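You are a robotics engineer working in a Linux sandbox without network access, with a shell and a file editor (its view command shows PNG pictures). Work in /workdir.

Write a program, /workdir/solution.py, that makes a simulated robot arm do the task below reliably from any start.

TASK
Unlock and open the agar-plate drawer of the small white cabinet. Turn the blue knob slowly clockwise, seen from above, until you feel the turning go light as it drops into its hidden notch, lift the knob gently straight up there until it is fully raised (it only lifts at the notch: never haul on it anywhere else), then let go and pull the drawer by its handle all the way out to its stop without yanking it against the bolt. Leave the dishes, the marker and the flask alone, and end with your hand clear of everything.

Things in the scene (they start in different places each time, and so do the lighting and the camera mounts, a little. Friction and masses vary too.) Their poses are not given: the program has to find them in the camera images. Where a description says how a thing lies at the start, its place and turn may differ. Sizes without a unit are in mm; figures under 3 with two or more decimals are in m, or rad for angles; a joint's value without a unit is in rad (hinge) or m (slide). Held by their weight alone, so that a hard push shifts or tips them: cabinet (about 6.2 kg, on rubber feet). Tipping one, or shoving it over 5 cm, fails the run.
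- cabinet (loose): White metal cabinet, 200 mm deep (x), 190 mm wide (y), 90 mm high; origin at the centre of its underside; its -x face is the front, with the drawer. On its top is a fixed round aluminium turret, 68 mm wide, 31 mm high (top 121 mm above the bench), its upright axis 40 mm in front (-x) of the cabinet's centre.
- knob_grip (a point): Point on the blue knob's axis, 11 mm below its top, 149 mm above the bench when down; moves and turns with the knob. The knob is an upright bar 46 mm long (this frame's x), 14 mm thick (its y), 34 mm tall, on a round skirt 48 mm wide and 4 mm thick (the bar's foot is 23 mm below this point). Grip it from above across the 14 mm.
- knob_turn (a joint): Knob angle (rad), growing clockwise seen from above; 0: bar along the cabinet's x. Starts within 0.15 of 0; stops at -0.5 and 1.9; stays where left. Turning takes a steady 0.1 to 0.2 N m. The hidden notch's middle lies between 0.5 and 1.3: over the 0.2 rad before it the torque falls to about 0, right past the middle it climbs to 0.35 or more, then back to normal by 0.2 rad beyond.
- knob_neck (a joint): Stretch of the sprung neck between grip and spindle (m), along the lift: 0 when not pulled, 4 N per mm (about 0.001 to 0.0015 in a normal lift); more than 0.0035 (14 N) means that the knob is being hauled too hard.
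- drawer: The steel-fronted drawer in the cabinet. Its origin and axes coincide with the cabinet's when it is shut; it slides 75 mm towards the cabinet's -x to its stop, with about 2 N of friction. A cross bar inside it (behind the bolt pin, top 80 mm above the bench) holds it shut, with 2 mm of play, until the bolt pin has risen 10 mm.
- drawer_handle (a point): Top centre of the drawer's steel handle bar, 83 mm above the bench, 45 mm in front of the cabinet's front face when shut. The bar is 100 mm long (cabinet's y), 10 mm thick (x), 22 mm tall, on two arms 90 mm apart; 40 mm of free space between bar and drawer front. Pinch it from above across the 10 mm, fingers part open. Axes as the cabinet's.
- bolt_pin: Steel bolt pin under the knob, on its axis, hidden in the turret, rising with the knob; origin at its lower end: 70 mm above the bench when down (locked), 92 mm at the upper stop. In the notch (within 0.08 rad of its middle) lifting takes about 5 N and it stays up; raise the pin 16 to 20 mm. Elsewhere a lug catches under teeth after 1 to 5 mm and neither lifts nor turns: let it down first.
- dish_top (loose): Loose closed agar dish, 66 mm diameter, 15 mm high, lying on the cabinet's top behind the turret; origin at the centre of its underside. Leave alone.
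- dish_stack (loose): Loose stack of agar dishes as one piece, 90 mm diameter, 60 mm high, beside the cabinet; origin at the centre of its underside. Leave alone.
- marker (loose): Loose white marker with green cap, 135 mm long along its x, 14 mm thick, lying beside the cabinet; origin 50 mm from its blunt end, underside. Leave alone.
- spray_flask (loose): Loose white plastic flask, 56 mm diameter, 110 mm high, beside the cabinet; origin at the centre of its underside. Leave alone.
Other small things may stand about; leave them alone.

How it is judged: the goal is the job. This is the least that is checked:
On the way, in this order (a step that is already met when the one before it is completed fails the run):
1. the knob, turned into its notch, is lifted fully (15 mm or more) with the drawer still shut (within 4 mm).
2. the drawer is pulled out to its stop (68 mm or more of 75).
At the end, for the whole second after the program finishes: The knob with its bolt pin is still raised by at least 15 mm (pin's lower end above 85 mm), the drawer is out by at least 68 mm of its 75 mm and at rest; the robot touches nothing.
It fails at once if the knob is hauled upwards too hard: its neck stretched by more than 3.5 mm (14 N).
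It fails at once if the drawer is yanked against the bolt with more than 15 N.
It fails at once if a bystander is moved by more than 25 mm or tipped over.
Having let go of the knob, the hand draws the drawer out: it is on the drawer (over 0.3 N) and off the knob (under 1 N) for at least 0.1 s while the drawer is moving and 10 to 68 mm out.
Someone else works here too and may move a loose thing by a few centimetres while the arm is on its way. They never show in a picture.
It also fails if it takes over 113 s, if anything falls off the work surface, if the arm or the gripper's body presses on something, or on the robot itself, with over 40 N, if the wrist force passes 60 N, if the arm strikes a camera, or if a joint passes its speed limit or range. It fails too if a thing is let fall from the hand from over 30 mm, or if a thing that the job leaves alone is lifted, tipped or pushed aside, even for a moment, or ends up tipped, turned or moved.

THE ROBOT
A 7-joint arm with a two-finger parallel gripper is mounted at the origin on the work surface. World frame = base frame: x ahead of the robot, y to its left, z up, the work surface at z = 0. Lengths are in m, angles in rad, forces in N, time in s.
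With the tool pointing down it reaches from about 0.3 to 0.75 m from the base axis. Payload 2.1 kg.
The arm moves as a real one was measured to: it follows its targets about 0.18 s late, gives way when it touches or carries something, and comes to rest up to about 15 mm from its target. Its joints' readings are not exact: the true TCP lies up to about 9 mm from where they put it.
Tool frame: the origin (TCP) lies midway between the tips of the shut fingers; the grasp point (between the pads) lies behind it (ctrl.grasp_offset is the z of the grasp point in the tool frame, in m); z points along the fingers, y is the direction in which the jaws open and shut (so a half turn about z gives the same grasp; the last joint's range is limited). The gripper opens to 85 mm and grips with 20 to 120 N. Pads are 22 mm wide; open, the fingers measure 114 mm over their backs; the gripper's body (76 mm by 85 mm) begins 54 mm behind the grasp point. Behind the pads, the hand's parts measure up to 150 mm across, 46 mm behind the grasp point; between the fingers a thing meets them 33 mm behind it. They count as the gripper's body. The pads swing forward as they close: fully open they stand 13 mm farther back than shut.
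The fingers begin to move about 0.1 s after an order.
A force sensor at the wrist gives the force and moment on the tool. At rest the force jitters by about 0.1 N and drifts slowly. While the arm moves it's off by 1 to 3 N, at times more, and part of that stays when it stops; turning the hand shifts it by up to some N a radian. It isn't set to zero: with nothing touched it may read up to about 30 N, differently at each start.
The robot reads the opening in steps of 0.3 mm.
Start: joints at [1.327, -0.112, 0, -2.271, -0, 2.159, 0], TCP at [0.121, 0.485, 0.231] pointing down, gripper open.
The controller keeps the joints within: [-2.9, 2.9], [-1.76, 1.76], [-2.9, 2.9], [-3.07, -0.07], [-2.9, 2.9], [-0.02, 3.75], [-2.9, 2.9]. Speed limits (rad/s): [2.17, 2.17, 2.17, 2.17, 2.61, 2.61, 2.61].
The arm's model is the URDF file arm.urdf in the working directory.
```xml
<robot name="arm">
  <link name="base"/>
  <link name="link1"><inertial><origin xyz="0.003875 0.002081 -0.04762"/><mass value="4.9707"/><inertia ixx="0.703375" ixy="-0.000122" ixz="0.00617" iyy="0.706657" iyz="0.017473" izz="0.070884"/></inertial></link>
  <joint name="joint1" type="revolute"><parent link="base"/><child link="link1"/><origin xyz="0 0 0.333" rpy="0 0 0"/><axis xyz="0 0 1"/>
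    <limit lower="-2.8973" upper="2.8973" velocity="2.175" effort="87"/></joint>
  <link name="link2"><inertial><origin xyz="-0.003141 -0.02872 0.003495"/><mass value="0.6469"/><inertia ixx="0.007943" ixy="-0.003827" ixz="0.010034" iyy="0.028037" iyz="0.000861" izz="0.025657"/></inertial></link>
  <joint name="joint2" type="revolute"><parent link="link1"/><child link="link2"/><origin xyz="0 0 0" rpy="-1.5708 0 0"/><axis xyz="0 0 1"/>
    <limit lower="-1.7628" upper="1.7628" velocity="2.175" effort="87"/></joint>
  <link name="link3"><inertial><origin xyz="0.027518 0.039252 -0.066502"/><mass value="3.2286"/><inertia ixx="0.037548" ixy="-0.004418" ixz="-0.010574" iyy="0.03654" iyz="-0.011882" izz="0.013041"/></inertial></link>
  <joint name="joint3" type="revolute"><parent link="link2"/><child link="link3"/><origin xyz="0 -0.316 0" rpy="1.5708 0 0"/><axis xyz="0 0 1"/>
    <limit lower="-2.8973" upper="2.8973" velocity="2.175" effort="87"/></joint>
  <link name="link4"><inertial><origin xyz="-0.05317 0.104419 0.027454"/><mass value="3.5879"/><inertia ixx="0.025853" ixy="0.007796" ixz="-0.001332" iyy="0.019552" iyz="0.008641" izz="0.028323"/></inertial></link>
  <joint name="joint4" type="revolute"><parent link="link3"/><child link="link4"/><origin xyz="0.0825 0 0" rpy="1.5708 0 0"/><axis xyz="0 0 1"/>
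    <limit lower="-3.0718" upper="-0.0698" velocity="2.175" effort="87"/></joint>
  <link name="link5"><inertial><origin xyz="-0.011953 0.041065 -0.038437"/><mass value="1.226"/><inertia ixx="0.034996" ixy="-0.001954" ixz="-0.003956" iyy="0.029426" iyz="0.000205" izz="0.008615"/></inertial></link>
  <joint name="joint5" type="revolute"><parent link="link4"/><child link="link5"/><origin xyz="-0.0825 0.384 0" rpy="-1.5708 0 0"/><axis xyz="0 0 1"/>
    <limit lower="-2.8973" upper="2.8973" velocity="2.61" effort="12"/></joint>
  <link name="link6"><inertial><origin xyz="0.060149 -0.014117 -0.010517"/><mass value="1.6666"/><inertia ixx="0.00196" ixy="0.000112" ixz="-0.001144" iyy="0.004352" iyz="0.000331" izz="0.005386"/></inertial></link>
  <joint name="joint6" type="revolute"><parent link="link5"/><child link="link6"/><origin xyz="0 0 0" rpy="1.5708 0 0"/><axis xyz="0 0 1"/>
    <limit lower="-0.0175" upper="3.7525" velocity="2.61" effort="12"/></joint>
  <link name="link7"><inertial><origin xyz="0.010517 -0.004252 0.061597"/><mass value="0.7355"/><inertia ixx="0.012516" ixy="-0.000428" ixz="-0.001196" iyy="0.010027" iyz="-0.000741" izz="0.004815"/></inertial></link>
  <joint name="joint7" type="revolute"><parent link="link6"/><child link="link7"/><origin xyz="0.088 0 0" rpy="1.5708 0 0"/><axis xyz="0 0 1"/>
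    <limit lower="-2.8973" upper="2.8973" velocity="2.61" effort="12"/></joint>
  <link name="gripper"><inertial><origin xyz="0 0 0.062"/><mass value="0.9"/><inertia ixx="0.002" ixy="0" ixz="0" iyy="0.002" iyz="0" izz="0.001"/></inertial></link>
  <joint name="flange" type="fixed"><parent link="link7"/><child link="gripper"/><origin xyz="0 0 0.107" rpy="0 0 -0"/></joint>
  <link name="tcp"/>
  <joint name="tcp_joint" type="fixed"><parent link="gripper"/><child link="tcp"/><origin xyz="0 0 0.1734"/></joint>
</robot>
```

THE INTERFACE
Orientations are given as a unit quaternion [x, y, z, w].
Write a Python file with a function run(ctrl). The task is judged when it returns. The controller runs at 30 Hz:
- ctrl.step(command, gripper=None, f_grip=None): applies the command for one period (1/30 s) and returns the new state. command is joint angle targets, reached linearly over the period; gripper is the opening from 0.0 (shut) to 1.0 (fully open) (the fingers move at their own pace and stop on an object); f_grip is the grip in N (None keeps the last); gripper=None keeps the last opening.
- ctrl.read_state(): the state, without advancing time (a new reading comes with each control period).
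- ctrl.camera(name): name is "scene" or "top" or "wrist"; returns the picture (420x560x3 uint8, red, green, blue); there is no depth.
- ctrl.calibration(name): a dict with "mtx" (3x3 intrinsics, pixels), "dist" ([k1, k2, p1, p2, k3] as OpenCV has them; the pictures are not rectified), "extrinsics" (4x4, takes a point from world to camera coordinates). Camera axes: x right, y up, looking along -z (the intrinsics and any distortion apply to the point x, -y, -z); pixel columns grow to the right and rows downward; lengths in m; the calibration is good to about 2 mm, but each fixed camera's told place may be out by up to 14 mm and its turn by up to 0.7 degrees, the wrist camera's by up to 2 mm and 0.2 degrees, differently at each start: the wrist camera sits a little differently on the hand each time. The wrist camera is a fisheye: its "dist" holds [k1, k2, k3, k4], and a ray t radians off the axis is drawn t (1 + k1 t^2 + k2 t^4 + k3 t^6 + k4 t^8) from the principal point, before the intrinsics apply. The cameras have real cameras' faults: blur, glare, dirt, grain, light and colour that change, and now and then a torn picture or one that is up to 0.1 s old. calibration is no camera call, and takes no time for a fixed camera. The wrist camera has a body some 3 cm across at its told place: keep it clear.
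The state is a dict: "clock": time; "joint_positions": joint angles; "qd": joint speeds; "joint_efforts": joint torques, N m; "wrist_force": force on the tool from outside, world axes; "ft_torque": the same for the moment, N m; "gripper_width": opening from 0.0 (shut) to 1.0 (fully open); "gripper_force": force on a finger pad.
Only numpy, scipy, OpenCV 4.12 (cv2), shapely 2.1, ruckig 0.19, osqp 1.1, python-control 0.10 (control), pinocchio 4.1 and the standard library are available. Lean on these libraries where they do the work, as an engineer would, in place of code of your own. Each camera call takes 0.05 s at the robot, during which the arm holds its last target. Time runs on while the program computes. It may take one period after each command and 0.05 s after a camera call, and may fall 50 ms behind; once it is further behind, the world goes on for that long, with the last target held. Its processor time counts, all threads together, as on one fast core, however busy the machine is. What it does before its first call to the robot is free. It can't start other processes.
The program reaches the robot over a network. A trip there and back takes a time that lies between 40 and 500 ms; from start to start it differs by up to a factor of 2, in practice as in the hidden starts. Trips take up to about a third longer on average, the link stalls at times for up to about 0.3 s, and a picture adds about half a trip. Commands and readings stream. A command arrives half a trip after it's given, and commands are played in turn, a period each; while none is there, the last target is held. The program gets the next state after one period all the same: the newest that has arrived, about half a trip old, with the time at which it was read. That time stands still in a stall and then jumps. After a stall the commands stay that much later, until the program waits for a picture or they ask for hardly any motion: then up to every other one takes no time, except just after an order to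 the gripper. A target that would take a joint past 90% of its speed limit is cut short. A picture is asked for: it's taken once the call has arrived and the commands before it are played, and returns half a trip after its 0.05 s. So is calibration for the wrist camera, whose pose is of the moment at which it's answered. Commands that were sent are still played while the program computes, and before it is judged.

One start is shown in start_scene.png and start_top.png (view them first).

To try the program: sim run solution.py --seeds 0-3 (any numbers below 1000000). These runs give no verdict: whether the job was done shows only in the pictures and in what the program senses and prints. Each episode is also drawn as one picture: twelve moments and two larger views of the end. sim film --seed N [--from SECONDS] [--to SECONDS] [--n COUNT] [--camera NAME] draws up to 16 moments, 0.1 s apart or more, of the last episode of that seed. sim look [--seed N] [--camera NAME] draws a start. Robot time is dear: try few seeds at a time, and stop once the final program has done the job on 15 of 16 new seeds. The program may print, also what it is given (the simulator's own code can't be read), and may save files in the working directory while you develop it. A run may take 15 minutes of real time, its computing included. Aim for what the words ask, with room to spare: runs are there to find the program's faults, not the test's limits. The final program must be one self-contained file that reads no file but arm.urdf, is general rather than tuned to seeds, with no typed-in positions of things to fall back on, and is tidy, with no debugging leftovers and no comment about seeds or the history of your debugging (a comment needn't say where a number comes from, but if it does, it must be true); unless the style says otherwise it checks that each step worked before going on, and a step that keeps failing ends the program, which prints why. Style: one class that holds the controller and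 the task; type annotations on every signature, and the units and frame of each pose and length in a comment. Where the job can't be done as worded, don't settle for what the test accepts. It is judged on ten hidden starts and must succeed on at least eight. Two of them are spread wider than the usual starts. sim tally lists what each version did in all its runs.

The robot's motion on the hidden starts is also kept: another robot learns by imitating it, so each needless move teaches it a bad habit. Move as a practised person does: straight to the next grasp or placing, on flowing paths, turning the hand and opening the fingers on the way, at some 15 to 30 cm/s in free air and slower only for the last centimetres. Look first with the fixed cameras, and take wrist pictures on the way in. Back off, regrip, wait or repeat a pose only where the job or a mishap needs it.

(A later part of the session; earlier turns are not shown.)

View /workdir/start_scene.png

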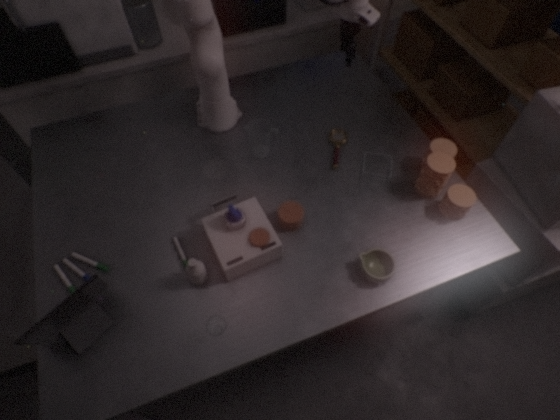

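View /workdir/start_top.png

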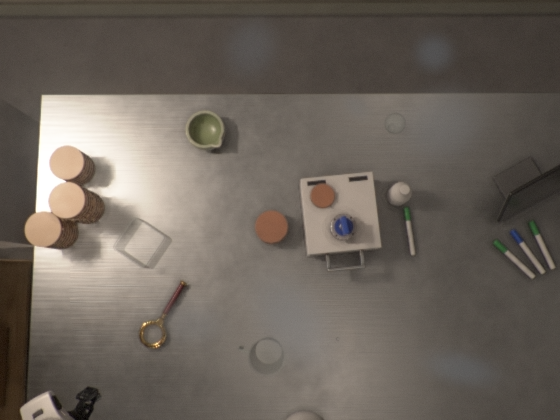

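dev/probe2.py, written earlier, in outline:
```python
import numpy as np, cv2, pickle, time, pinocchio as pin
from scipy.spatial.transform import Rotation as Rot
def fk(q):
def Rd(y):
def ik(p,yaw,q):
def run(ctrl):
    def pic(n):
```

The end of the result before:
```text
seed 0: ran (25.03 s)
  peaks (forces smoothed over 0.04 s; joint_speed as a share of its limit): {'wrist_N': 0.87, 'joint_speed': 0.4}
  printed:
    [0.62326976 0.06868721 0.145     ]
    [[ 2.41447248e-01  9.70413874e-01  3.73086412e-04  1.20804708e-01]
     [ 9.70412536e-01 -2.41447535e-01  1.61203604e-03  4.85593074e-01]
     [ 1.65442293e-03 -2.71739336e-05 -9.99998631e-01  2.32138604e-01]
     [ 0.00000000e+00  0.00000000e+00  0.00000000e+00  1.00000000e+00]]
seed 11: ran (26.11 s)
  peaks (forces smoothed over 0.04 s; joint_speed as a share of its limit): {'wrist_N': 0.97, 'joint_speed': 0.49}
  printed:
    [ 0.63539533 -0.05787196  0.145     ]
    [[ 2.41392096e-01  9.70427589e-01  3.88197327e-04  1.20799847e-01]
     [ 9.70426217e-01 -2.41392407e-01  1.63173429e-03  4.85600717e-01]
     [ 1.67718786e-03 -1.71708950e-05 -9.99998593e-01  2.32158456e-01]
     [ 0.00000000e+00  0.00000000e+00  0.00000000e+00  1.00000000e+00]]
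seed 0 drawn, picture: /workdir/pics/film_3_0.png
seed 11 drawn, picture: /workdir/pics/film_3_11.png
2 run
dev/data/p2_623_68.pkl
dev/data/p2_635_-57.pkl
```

```bash
cd /workdir; cat > dev/a1.py <<'E'
import sys; sys.path.insert(0,'dev')
from probe2 import *
import glob, matplotlib; matplotlib.use('Agg'); import matplotlib.pyplot as plt
np.set_printoptions(precision=4,suppress=True,linewidth=150)
fig,ax=plt.subplots(5,2,figsize=(20,14))
for j,fn in enumerate(sorted(glob.glob('dev/data/p2_*.pkl'))):
    L=pickle.load(open(fn,'rb'))
    ims=[p[1][...,::-1] for p in L['pics'] if p[0]=='wrist']
    cv2.imwrite(f'dev/w{j}.png',np.vstack([np.hstack(ims[i*3:i*3+3]) for i in range(3)]))
    for n,im,c,s,s2 in L['pics']:
        if n=='wrist':
            X=np.linalg.inv(fk(s2['joint_positions']))@np.linalg.inv(c['extrinsics']); print(s['clock'],s2['clock'],X[:3,3],Rot.from_matrix(X[:3,:3]).as_rotvec())
    t=np.array([s['clock'] for q,s in L['log']]); qc=np.array([q for q,s in L['log']]); q=np.array([s['joint_positions'] for q,s in L['log']])
    ax[0,j].plot(t,q-qc); ax[0,j].set_ylim(-.03,.03); ax[0,j].legend(list('1234567'))
    ax[1,j].plot(t,[1000*(fk(a)-fk(b))[:3,3] for a,b in zip(q,qc)]); ax[1,j].set_ylim(-20,20)
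    ax[2,j].plot(t,[s['wrist_force']-L['log'][0][1]['wrist_force'] for q,s in L['log']])
    ax[3,j].plot(t,[s['ft_torque']-L['log'][0][1]['ft_torque'] for q,s in L['log']])
    ax[4,j].plot(t,[s['joint_efforts'][6] for q,s in L['log']])
for a in ax.ravel(): a.grid()
plt.tight_layout(); plt.savefig('dev/p.png')
E
python dev/a1.py
```

View /workdir/dev/p.png

View /workdir/dev/w0.png

View /workdir/dev/w1.png

```text
0.825 0.975 [-0.0821 -0.005  -0.1448] [ 2.0438 -2.0443 -0.3367]
4.7667 4.9167 [-0.0821 -0.005  -0.1448] [ 2.0438 -2.0443 -0.3367]
6.4 6.5667 [-0.0821 -0.005  -0.1448] [ 2.0438 -2.0443 -0.3367]
8.0417 8.2 [-0.0821 -0.005  -0.1448] [ 2.0438 -2.0444 -0.3366]
13.0 13.15 [-0.0821 -0.005  -0.1448] [ 2.0438 -2.0443 -0.3367]
16.9417 17.1083 [-0.0821 -0.005  -0.1448] [ 2.0438 -2.0443 -0.3367]
19.1 19.2583 [-0.0822 -0.005  -0.1448] [ 2.0438 -2.0443 -0.3367]
21.05 21.2 [-0.0821 -0.005  -0.1448] [ 2.0437 -2.0444 -0.3367]
23.5 23.6583 [-0.0822 -0.005  -0.1448] [ 2.0437 -2.0444 -0.3367]
0.8917 1.1083 [-0.0821 -0.005  -0.1448] [ 2.0438 -2.0443 -0.3366]
4.975 5.1667 [-0.0821 -0.005  -0.1448] [ 2.0438 -2.0443 -0.3367]
6.725 6.9083 [-0.0821 -0.005  -0.1448] [ 2.0437 -2.0443 -0.3367]
8.4833 8.6917 [-0.0821 -0.005  -0.1448] [ 2.0438 -2.0443 -0.3366]
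13.5667 13.7667 [-0.0821 -0.005  -0.1448] [ 2.0437 -2.0444 -0.3367]
17.6417 17.8333 [-0.0822 -0.005  -0.1448] [ 2.0437 -2.0444 -0.3367]
19.8917 20.0833 [-0.0821 -0.005  -0.1448] [ 2.0437 -2.0443 -0.3366]
21.9333 22.15 [-0.0822 -0.005  -0.1448] [ 2.0438 -2.0444 -0.3367]
24.5 24.6917 [-0.0821 -0.005  -0.1448] [ 2.0438 -2.0443 -0.3366]
```

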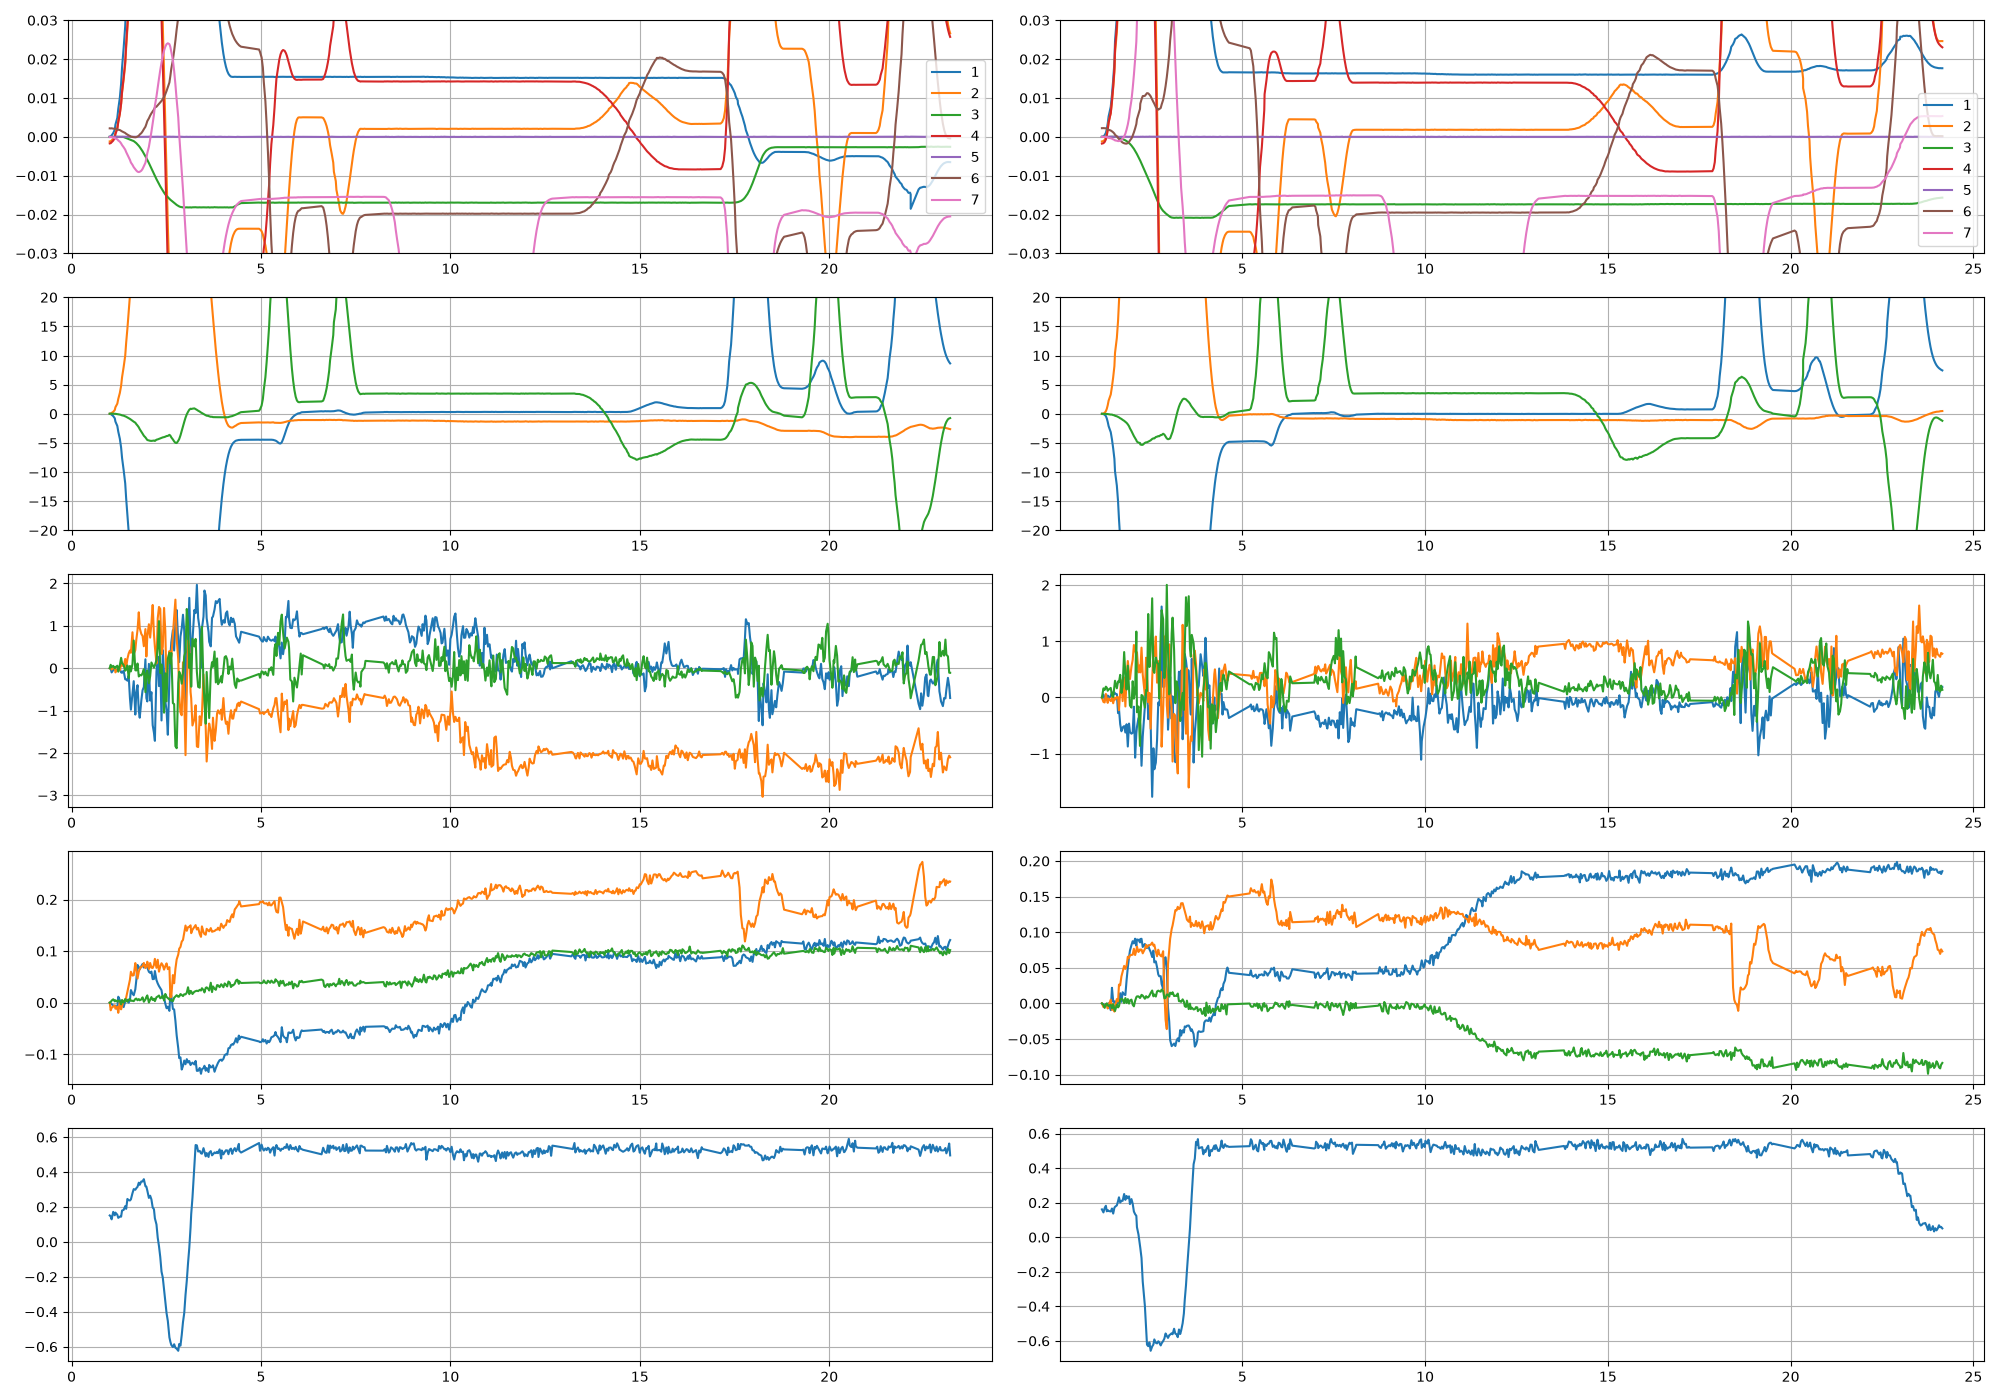

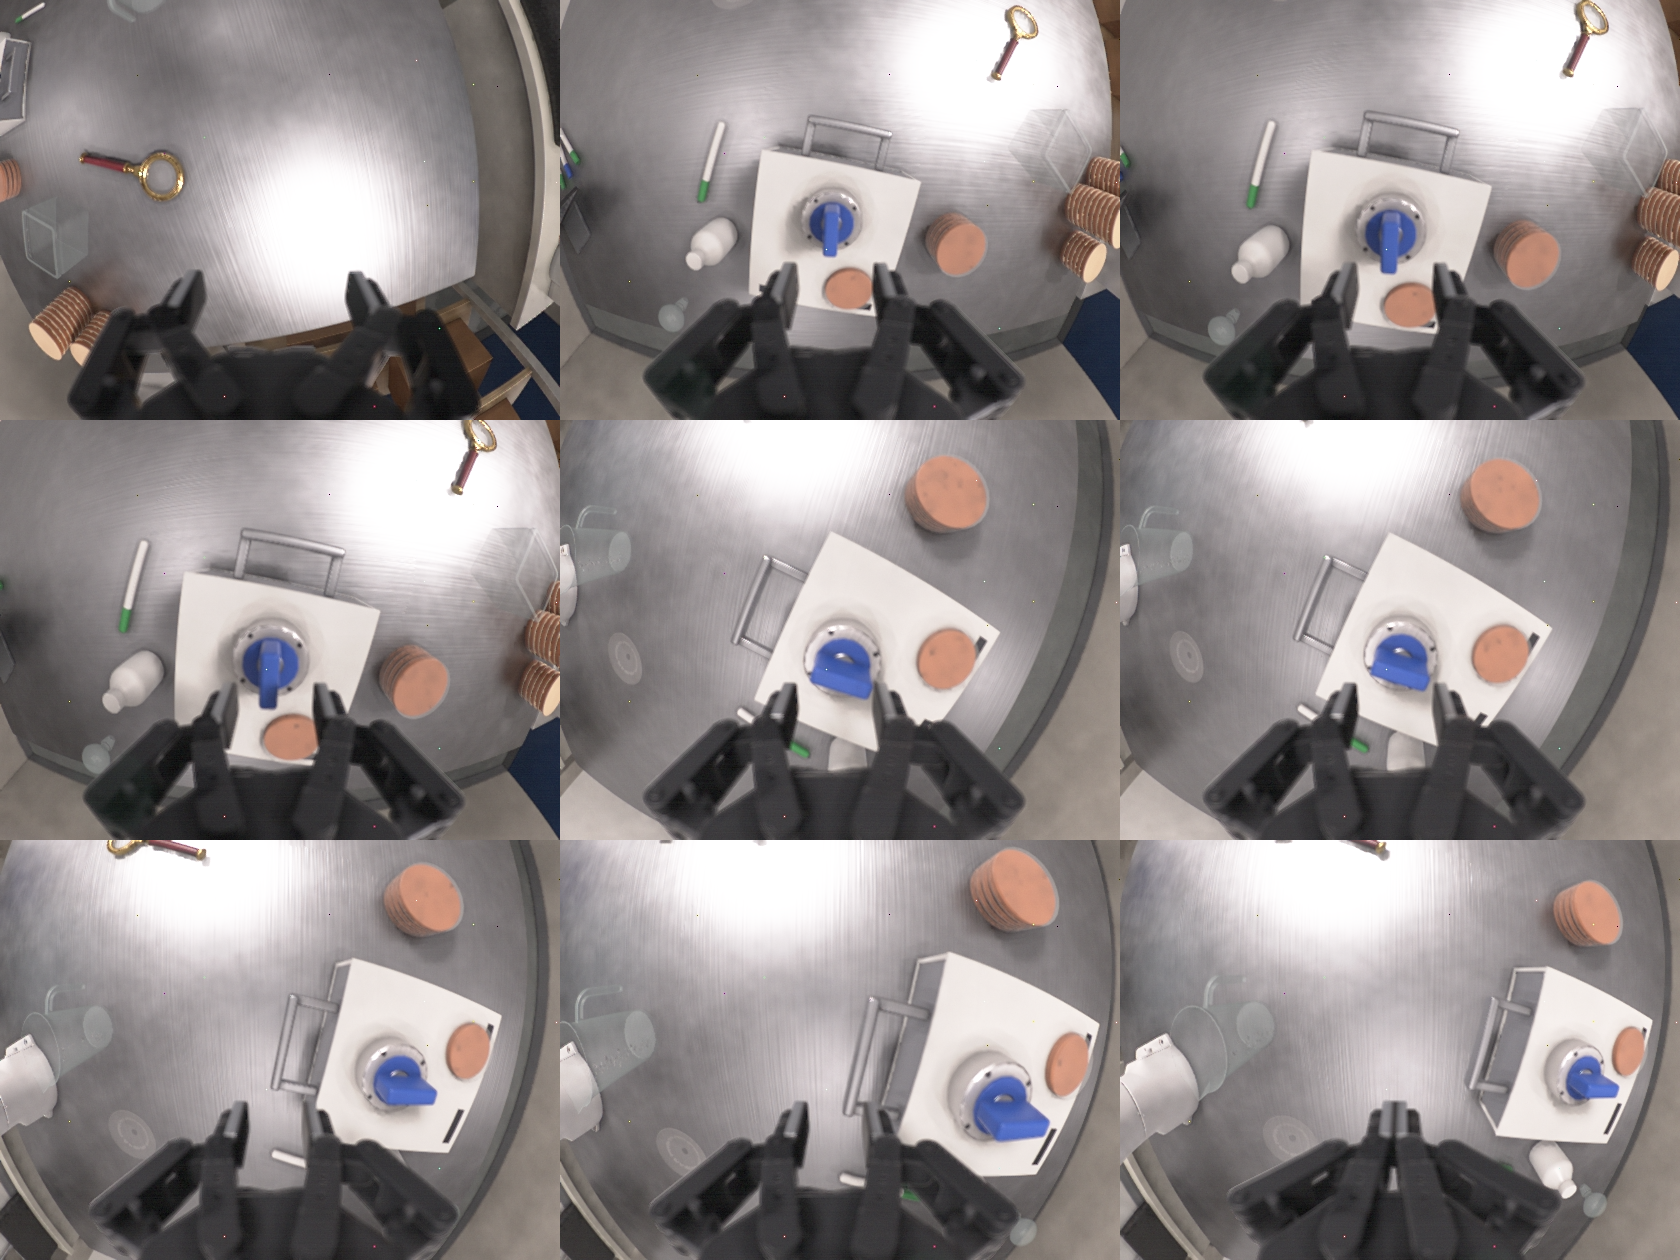

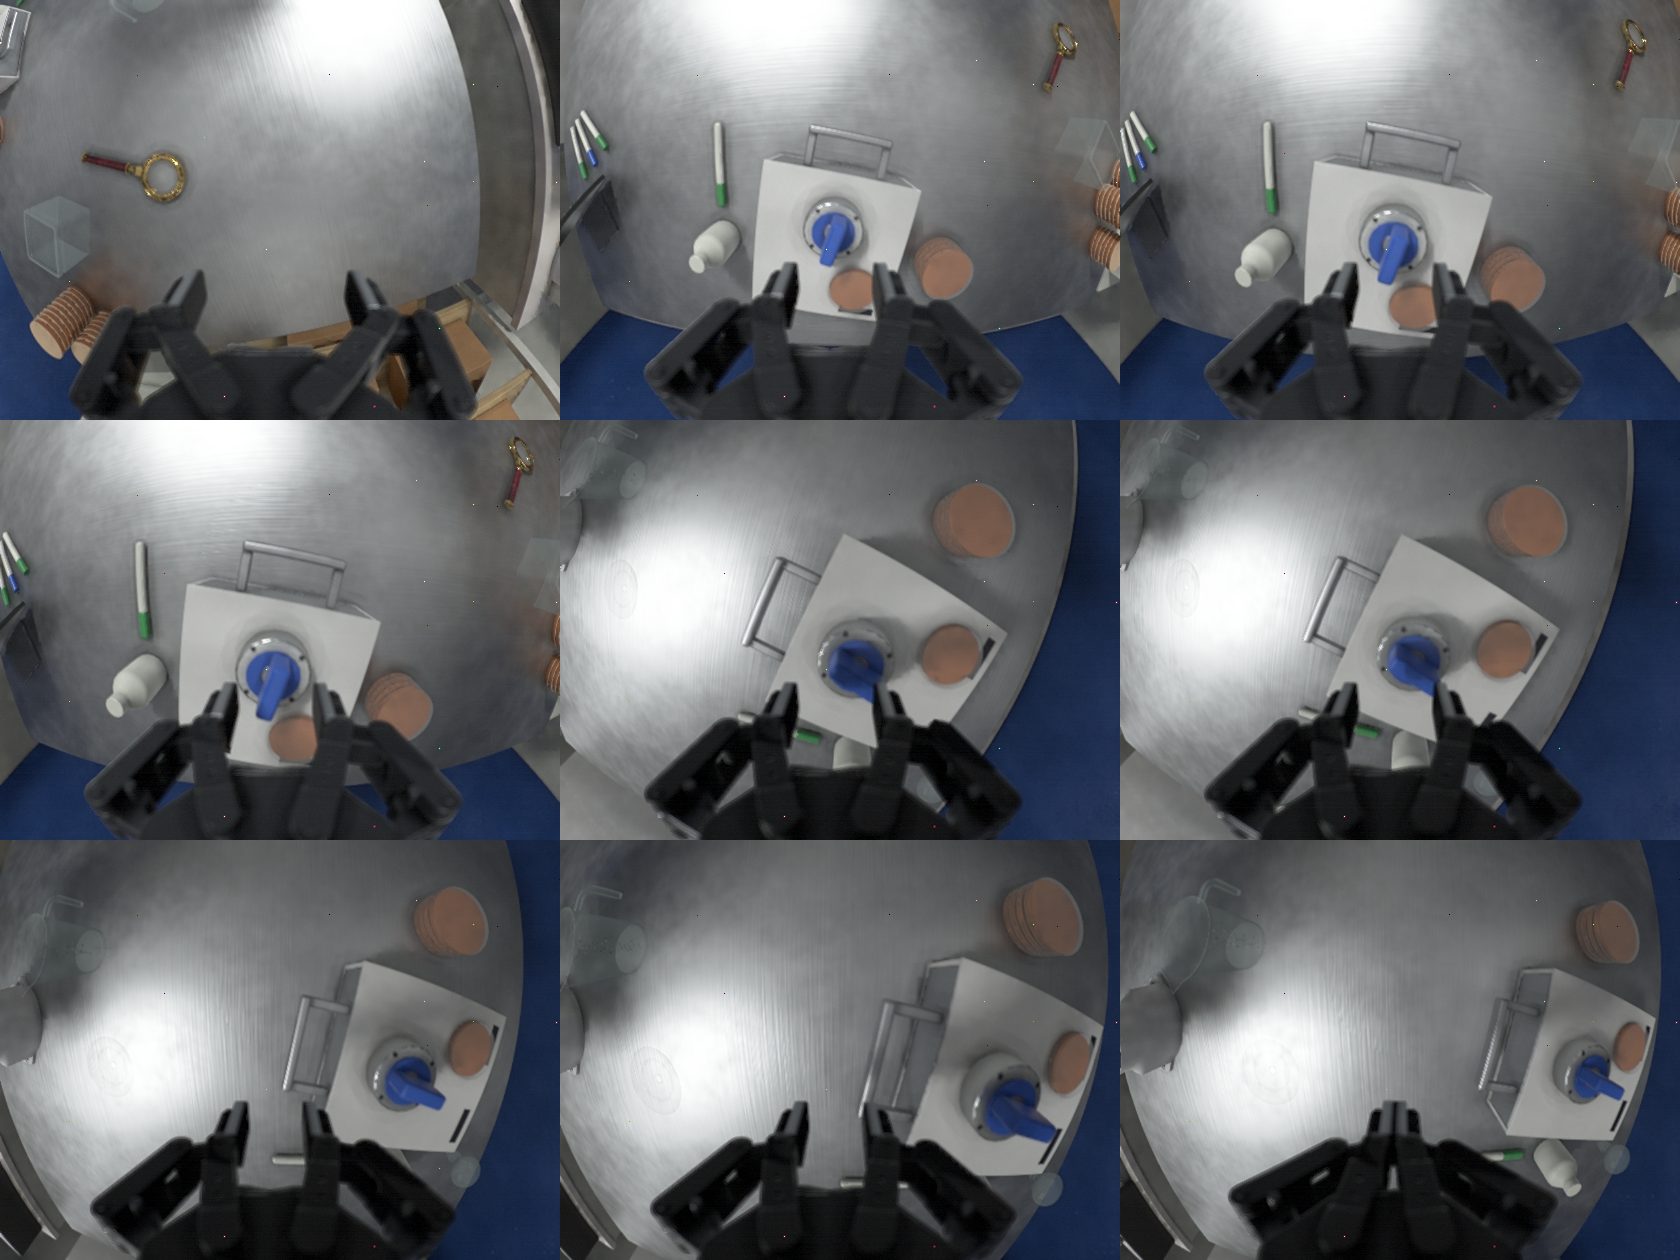

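```bash
cd /workdir; cat > dev/a2.py <<'E'
import sys; sys.path.insert(0,'dev')
from probe2 import *
import glob, matplotlib; matplotlib.use('Agg'); import matplotlib.pyplot as plt
np.set_printoptions(precision=3,suppress=True,linewidth=150)
fig,ax=plt.subplots(7,2,figsize=(20,16))
for j,fn in enumerate(sorted(glob.glob('dev/data/p2_*.pkl'))):
    L=pickle.load(open(fn,'rb'))
    t=np.array([s['clock'] for q,s in L['log']]); qc=np.array([q for q,s in L['log']]); q=np.array([s['joint_positions'] for q,s in L['log']]); qd=np.array([s['qd'] for q,s in L['log']])
    tau=np.array([s['joint_efforts']-pin.computeGeneralizedGravity(M,D,s['joint_positions']) for q,s in L['log']])
    best=None
    for d in range(2,10):
        A=[];b=[]
        for i in range(d+2,len(t)):
            if t[i]-t[i-d-2]>(d+2)/30+0.03: continue
            J=pin.computeFrameJacobian(M,D,q[i],F,pin.LOCAL_WORLD_ALIGNED)
            Jf=pin.computeFrameJacobian(M,D,q[i],M.getFrameId('gripper'),pin.LOCAL_WORLD_ALIGNED)
            e=qc[i-d]-q[i]
            A.append(np.c_[np.diag(e),Jf[:3].T@Jf[:3]@e,J[3:].T@J[3:]@e,-np.diag(qd[i]),-Jf[:3].T@Jf[:3]@qd[i],-J[3:].T@J[3:]@qd[i],np.eye(7)]); b.append(tau[i])
        A=np.vstack(A);b=np.concatenate(b); x=np.linalg.lstsq(A,b,rcond=None)[0]; r=(A@x-b).reshape(-1,7).std(0)
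        print(d,r,x[:9],x[9:18])
    for k in range(7):
        ax[k,j].plot(t,tau[:,k]); ax[k,j].plot(t,np.clip(qd[:,k]*10,-1,1)); ax[k,j].set_ylim(-3,3); ax[k,j].grid()
plt.tight_layout(); plt.savefig('dev/p.png')
E
python dev/a2.py
```

View /workdir/dev/p.png

```text
2 [0.477 0.54  0.152 0.558 0.085 0.199 0.136] [  23.177   12.364   19.777    8.803 1368.949   17.126    6.341  115.878    0.251] [ 8.397  1.367 16.981  2.027  6.121  2.807  1.637 22.152  0.385]
3 [0.423 0.48  0.145 0.501 0.081 0.172 0.125] [  29.893   13.629   22.519   11.332 1377.789   19.579    8.661  149.239    0.854] [ 9.338  1.779 17.945  2.955  5.968  3.314  2.147 26.544  0.526]
4 [0.35  0.419 0.133 0.425 0.07  0.139 0.107] [  36.258   14.745   27.043   14.711 1259.664   21.872   10.798  194.69     2.557] [ 9.712  2.255 17.956  4.051  4.605  3.646  2.511 31.327  0.869]
5 [0.263 0.365 0.119 0.321 0.05  0.104 0.084] [ 40.191  15.408  33.808  18.937 940.368  23.691  11.642 254.367   5.549] [ 9.152  2.705 16.412  5.241  2.235  3.686  2.495 35.671  1.35 ]
6 [0.175 0.343 0.106 0.193 0.031 0.079 0.064] [ 40.552  15.97   42.414  23.168 530.372  24.722  10.46  317.701   9.262] [ 7.699  3.155 11.482  6.134 -0.254  3.357  2.055 36.815  1.748]
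7 [0.145 0.376 0.111 0.111 0.026 0.075 0.059] [ 37.794  16.926  50.982  25.541 259.663  25.235   8.205 367.925  11.988] [ 5.794  3.522  3.532  6.188 -1.751  2.743  1.473 32.641  1.774]
8 [0.199 0.454 0.139 0.211 0.03  0.086 0.066] [ 34.226  17.002  56.682  24.186 296.071  25.497   6.825 389.659  12.535] [ 4.012  3.29  -5.301  5.107 -1.254  1.944  1.064 23.151  1.412]
9 [0.26  0.538 0.168 0.333 0.035 0.098 0.078] [ 31.912  14.969  58.751  19.781 543.991  25.65    6.696 387.351  11.47 ] [  2.605   2.354 -11.739   3.417   0.681   1.048   0.787  11.008   0.917]
2 [0.247 0.547 0.202 0.621 0.117 0.227 0.152] [ -15.286    9.334   20.729    2.323 2119.742   14.562    6.043  112.481   -0.024] [-2.416  0.872 51.052 -0.023 -0.058  2.078  1.316 24.771  0.478]
3 [0.243 0.504 0.2   0.585 0.114 0.204 0.144] [ -18.438   10.603   20.851    3.647 2121.007   16.603    7.799  136.769    0.458] [-2.886  1.29  49.791  0.598  0.247  2.577  1.742 28.373  0.59 ]
4 [0.241 0.448 0.195 0.537 0.109 0.177 0.131] [ -22.333   12.141   21.028    5.681 2089.658   18.896    9.987  168.995    1.281] [-3.362  1.785 47.494  1.444 -0.166  3.049  2.204 32.479  0.749]
5 [0.238 0.373 0.188 0.47  0.101 0.143 0.114] [ -26.055   14.153   22.911    8.897 1984.621   21.269   12.414  210.119    2.62 ] [-3.578  2.417 43.164  2.604 -0.037  3.405  2.617 36.555  0.96 ]
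6 [0.231 0.291 0.175 0.376 0.087 0.106 0.089] [ -26.212   17.276   27.634   13.808 1780.596   23.268   14.422  257.13     4.646] [-2.921  3.334 35.358  4.094 -0.188  3.498  2.806 39.207  1.212]
7 [0.217 0.192 0.161 0.247 0.07  0.067 0.063] [ -17.414   22.087   34.961   19.924 1492.746   24.867   15.213  309.487    7.159] [-0.867  4.584 24.651  5.614 -0.385  3.316  2.633 39.677  1.415]
8 [0.195 0.105 0.157 0.118 0.059 0.034 0.048] [  -1.09    29.211   45.283   24.704 1309.206   26.134   14.942  359.472    9.128] [ 1.521  6.076 11.44   6.369 -0.432  2.872  2.192 36.601  1.396]
9 [0.204 0.159 0.166 0.181 0.063 0.034 0.053] [  -6.585   37.508   56.184   24.129 1465.08    27.231   15.103  392.945    9.328] [ 0.805  7.203 -2.524  5.534  0.302  2.224  1.742 29.034  1.088]
```

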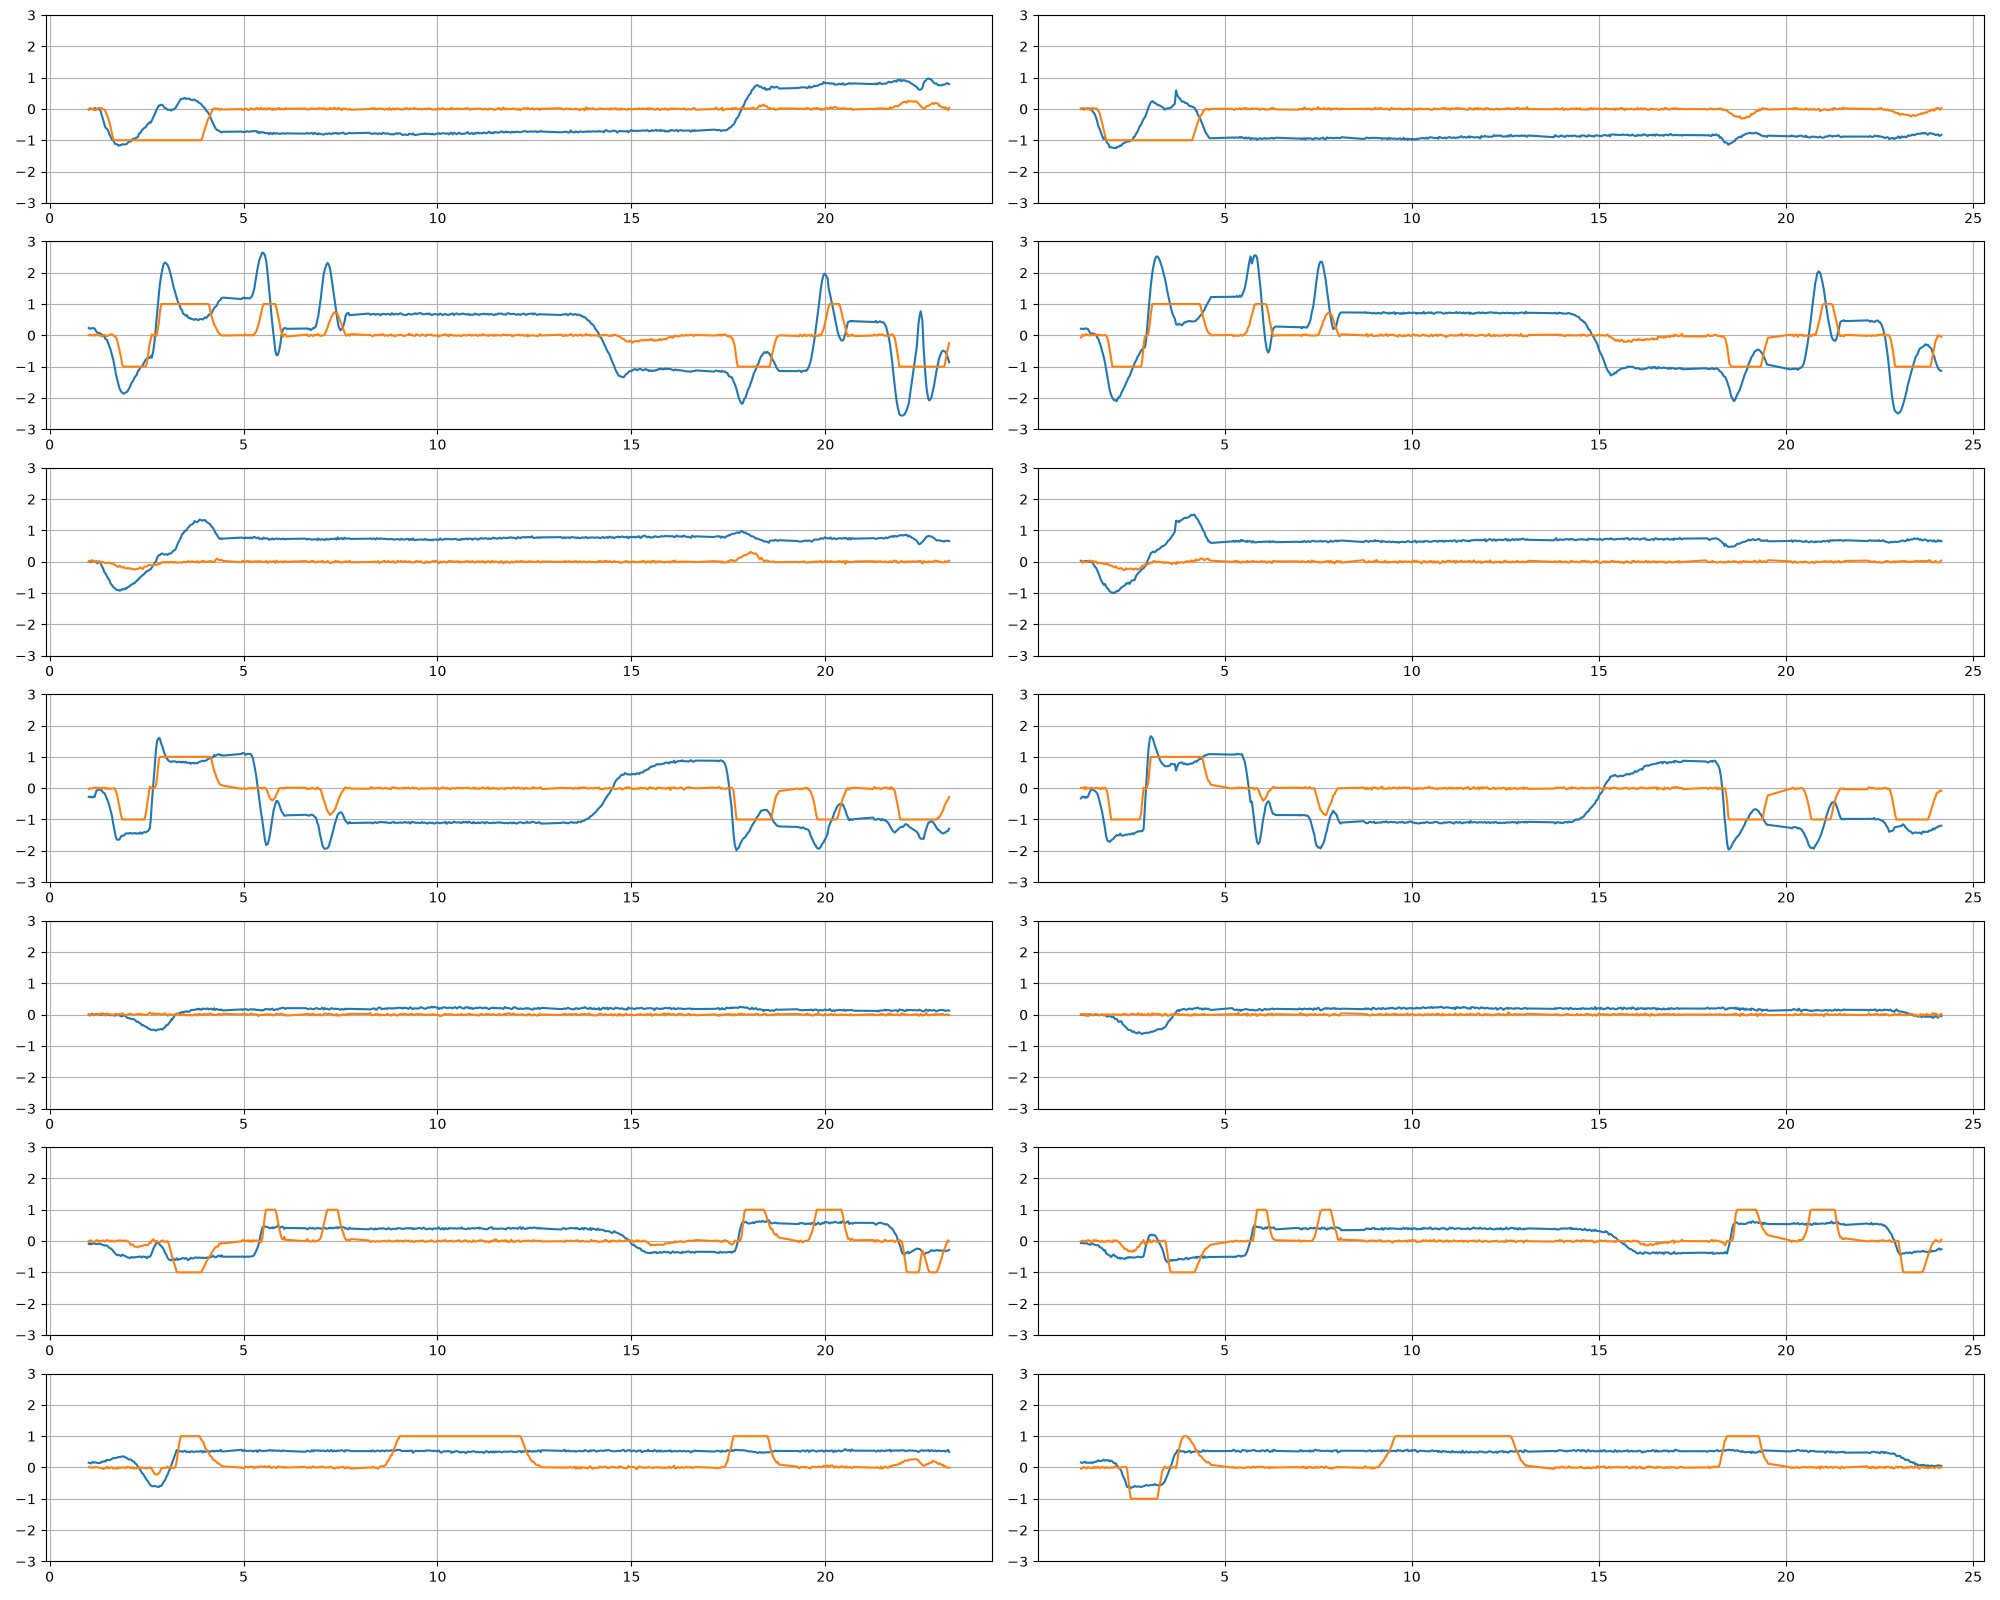

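```bash
cd /workdir; python - <<'E'
import pickle,glob,cv2,numpy as np
rows=[]
for fn in sorted(glob.glob('dev/data/p2_*.pkl')):
    L=pickle.load(open(fn,'rb')); w=[p[1][...,::-1] for p in L['pics'] if p[0]=='wrist']
    rows.append(np.hstack([cv2.resize(w[2][100:320,170:390],None,fx=4,fy=4,interpolation=cv2.INTER_CUBIC),cv2.resize(w[7][100:320,290:510],None,fx=4,fy=4,interpolation=cv2.INTER_CUBIC)]))
cv2.imwrite('dev/z.png',np.vstack(rows))
E
```

View /workdir/dev/z.png

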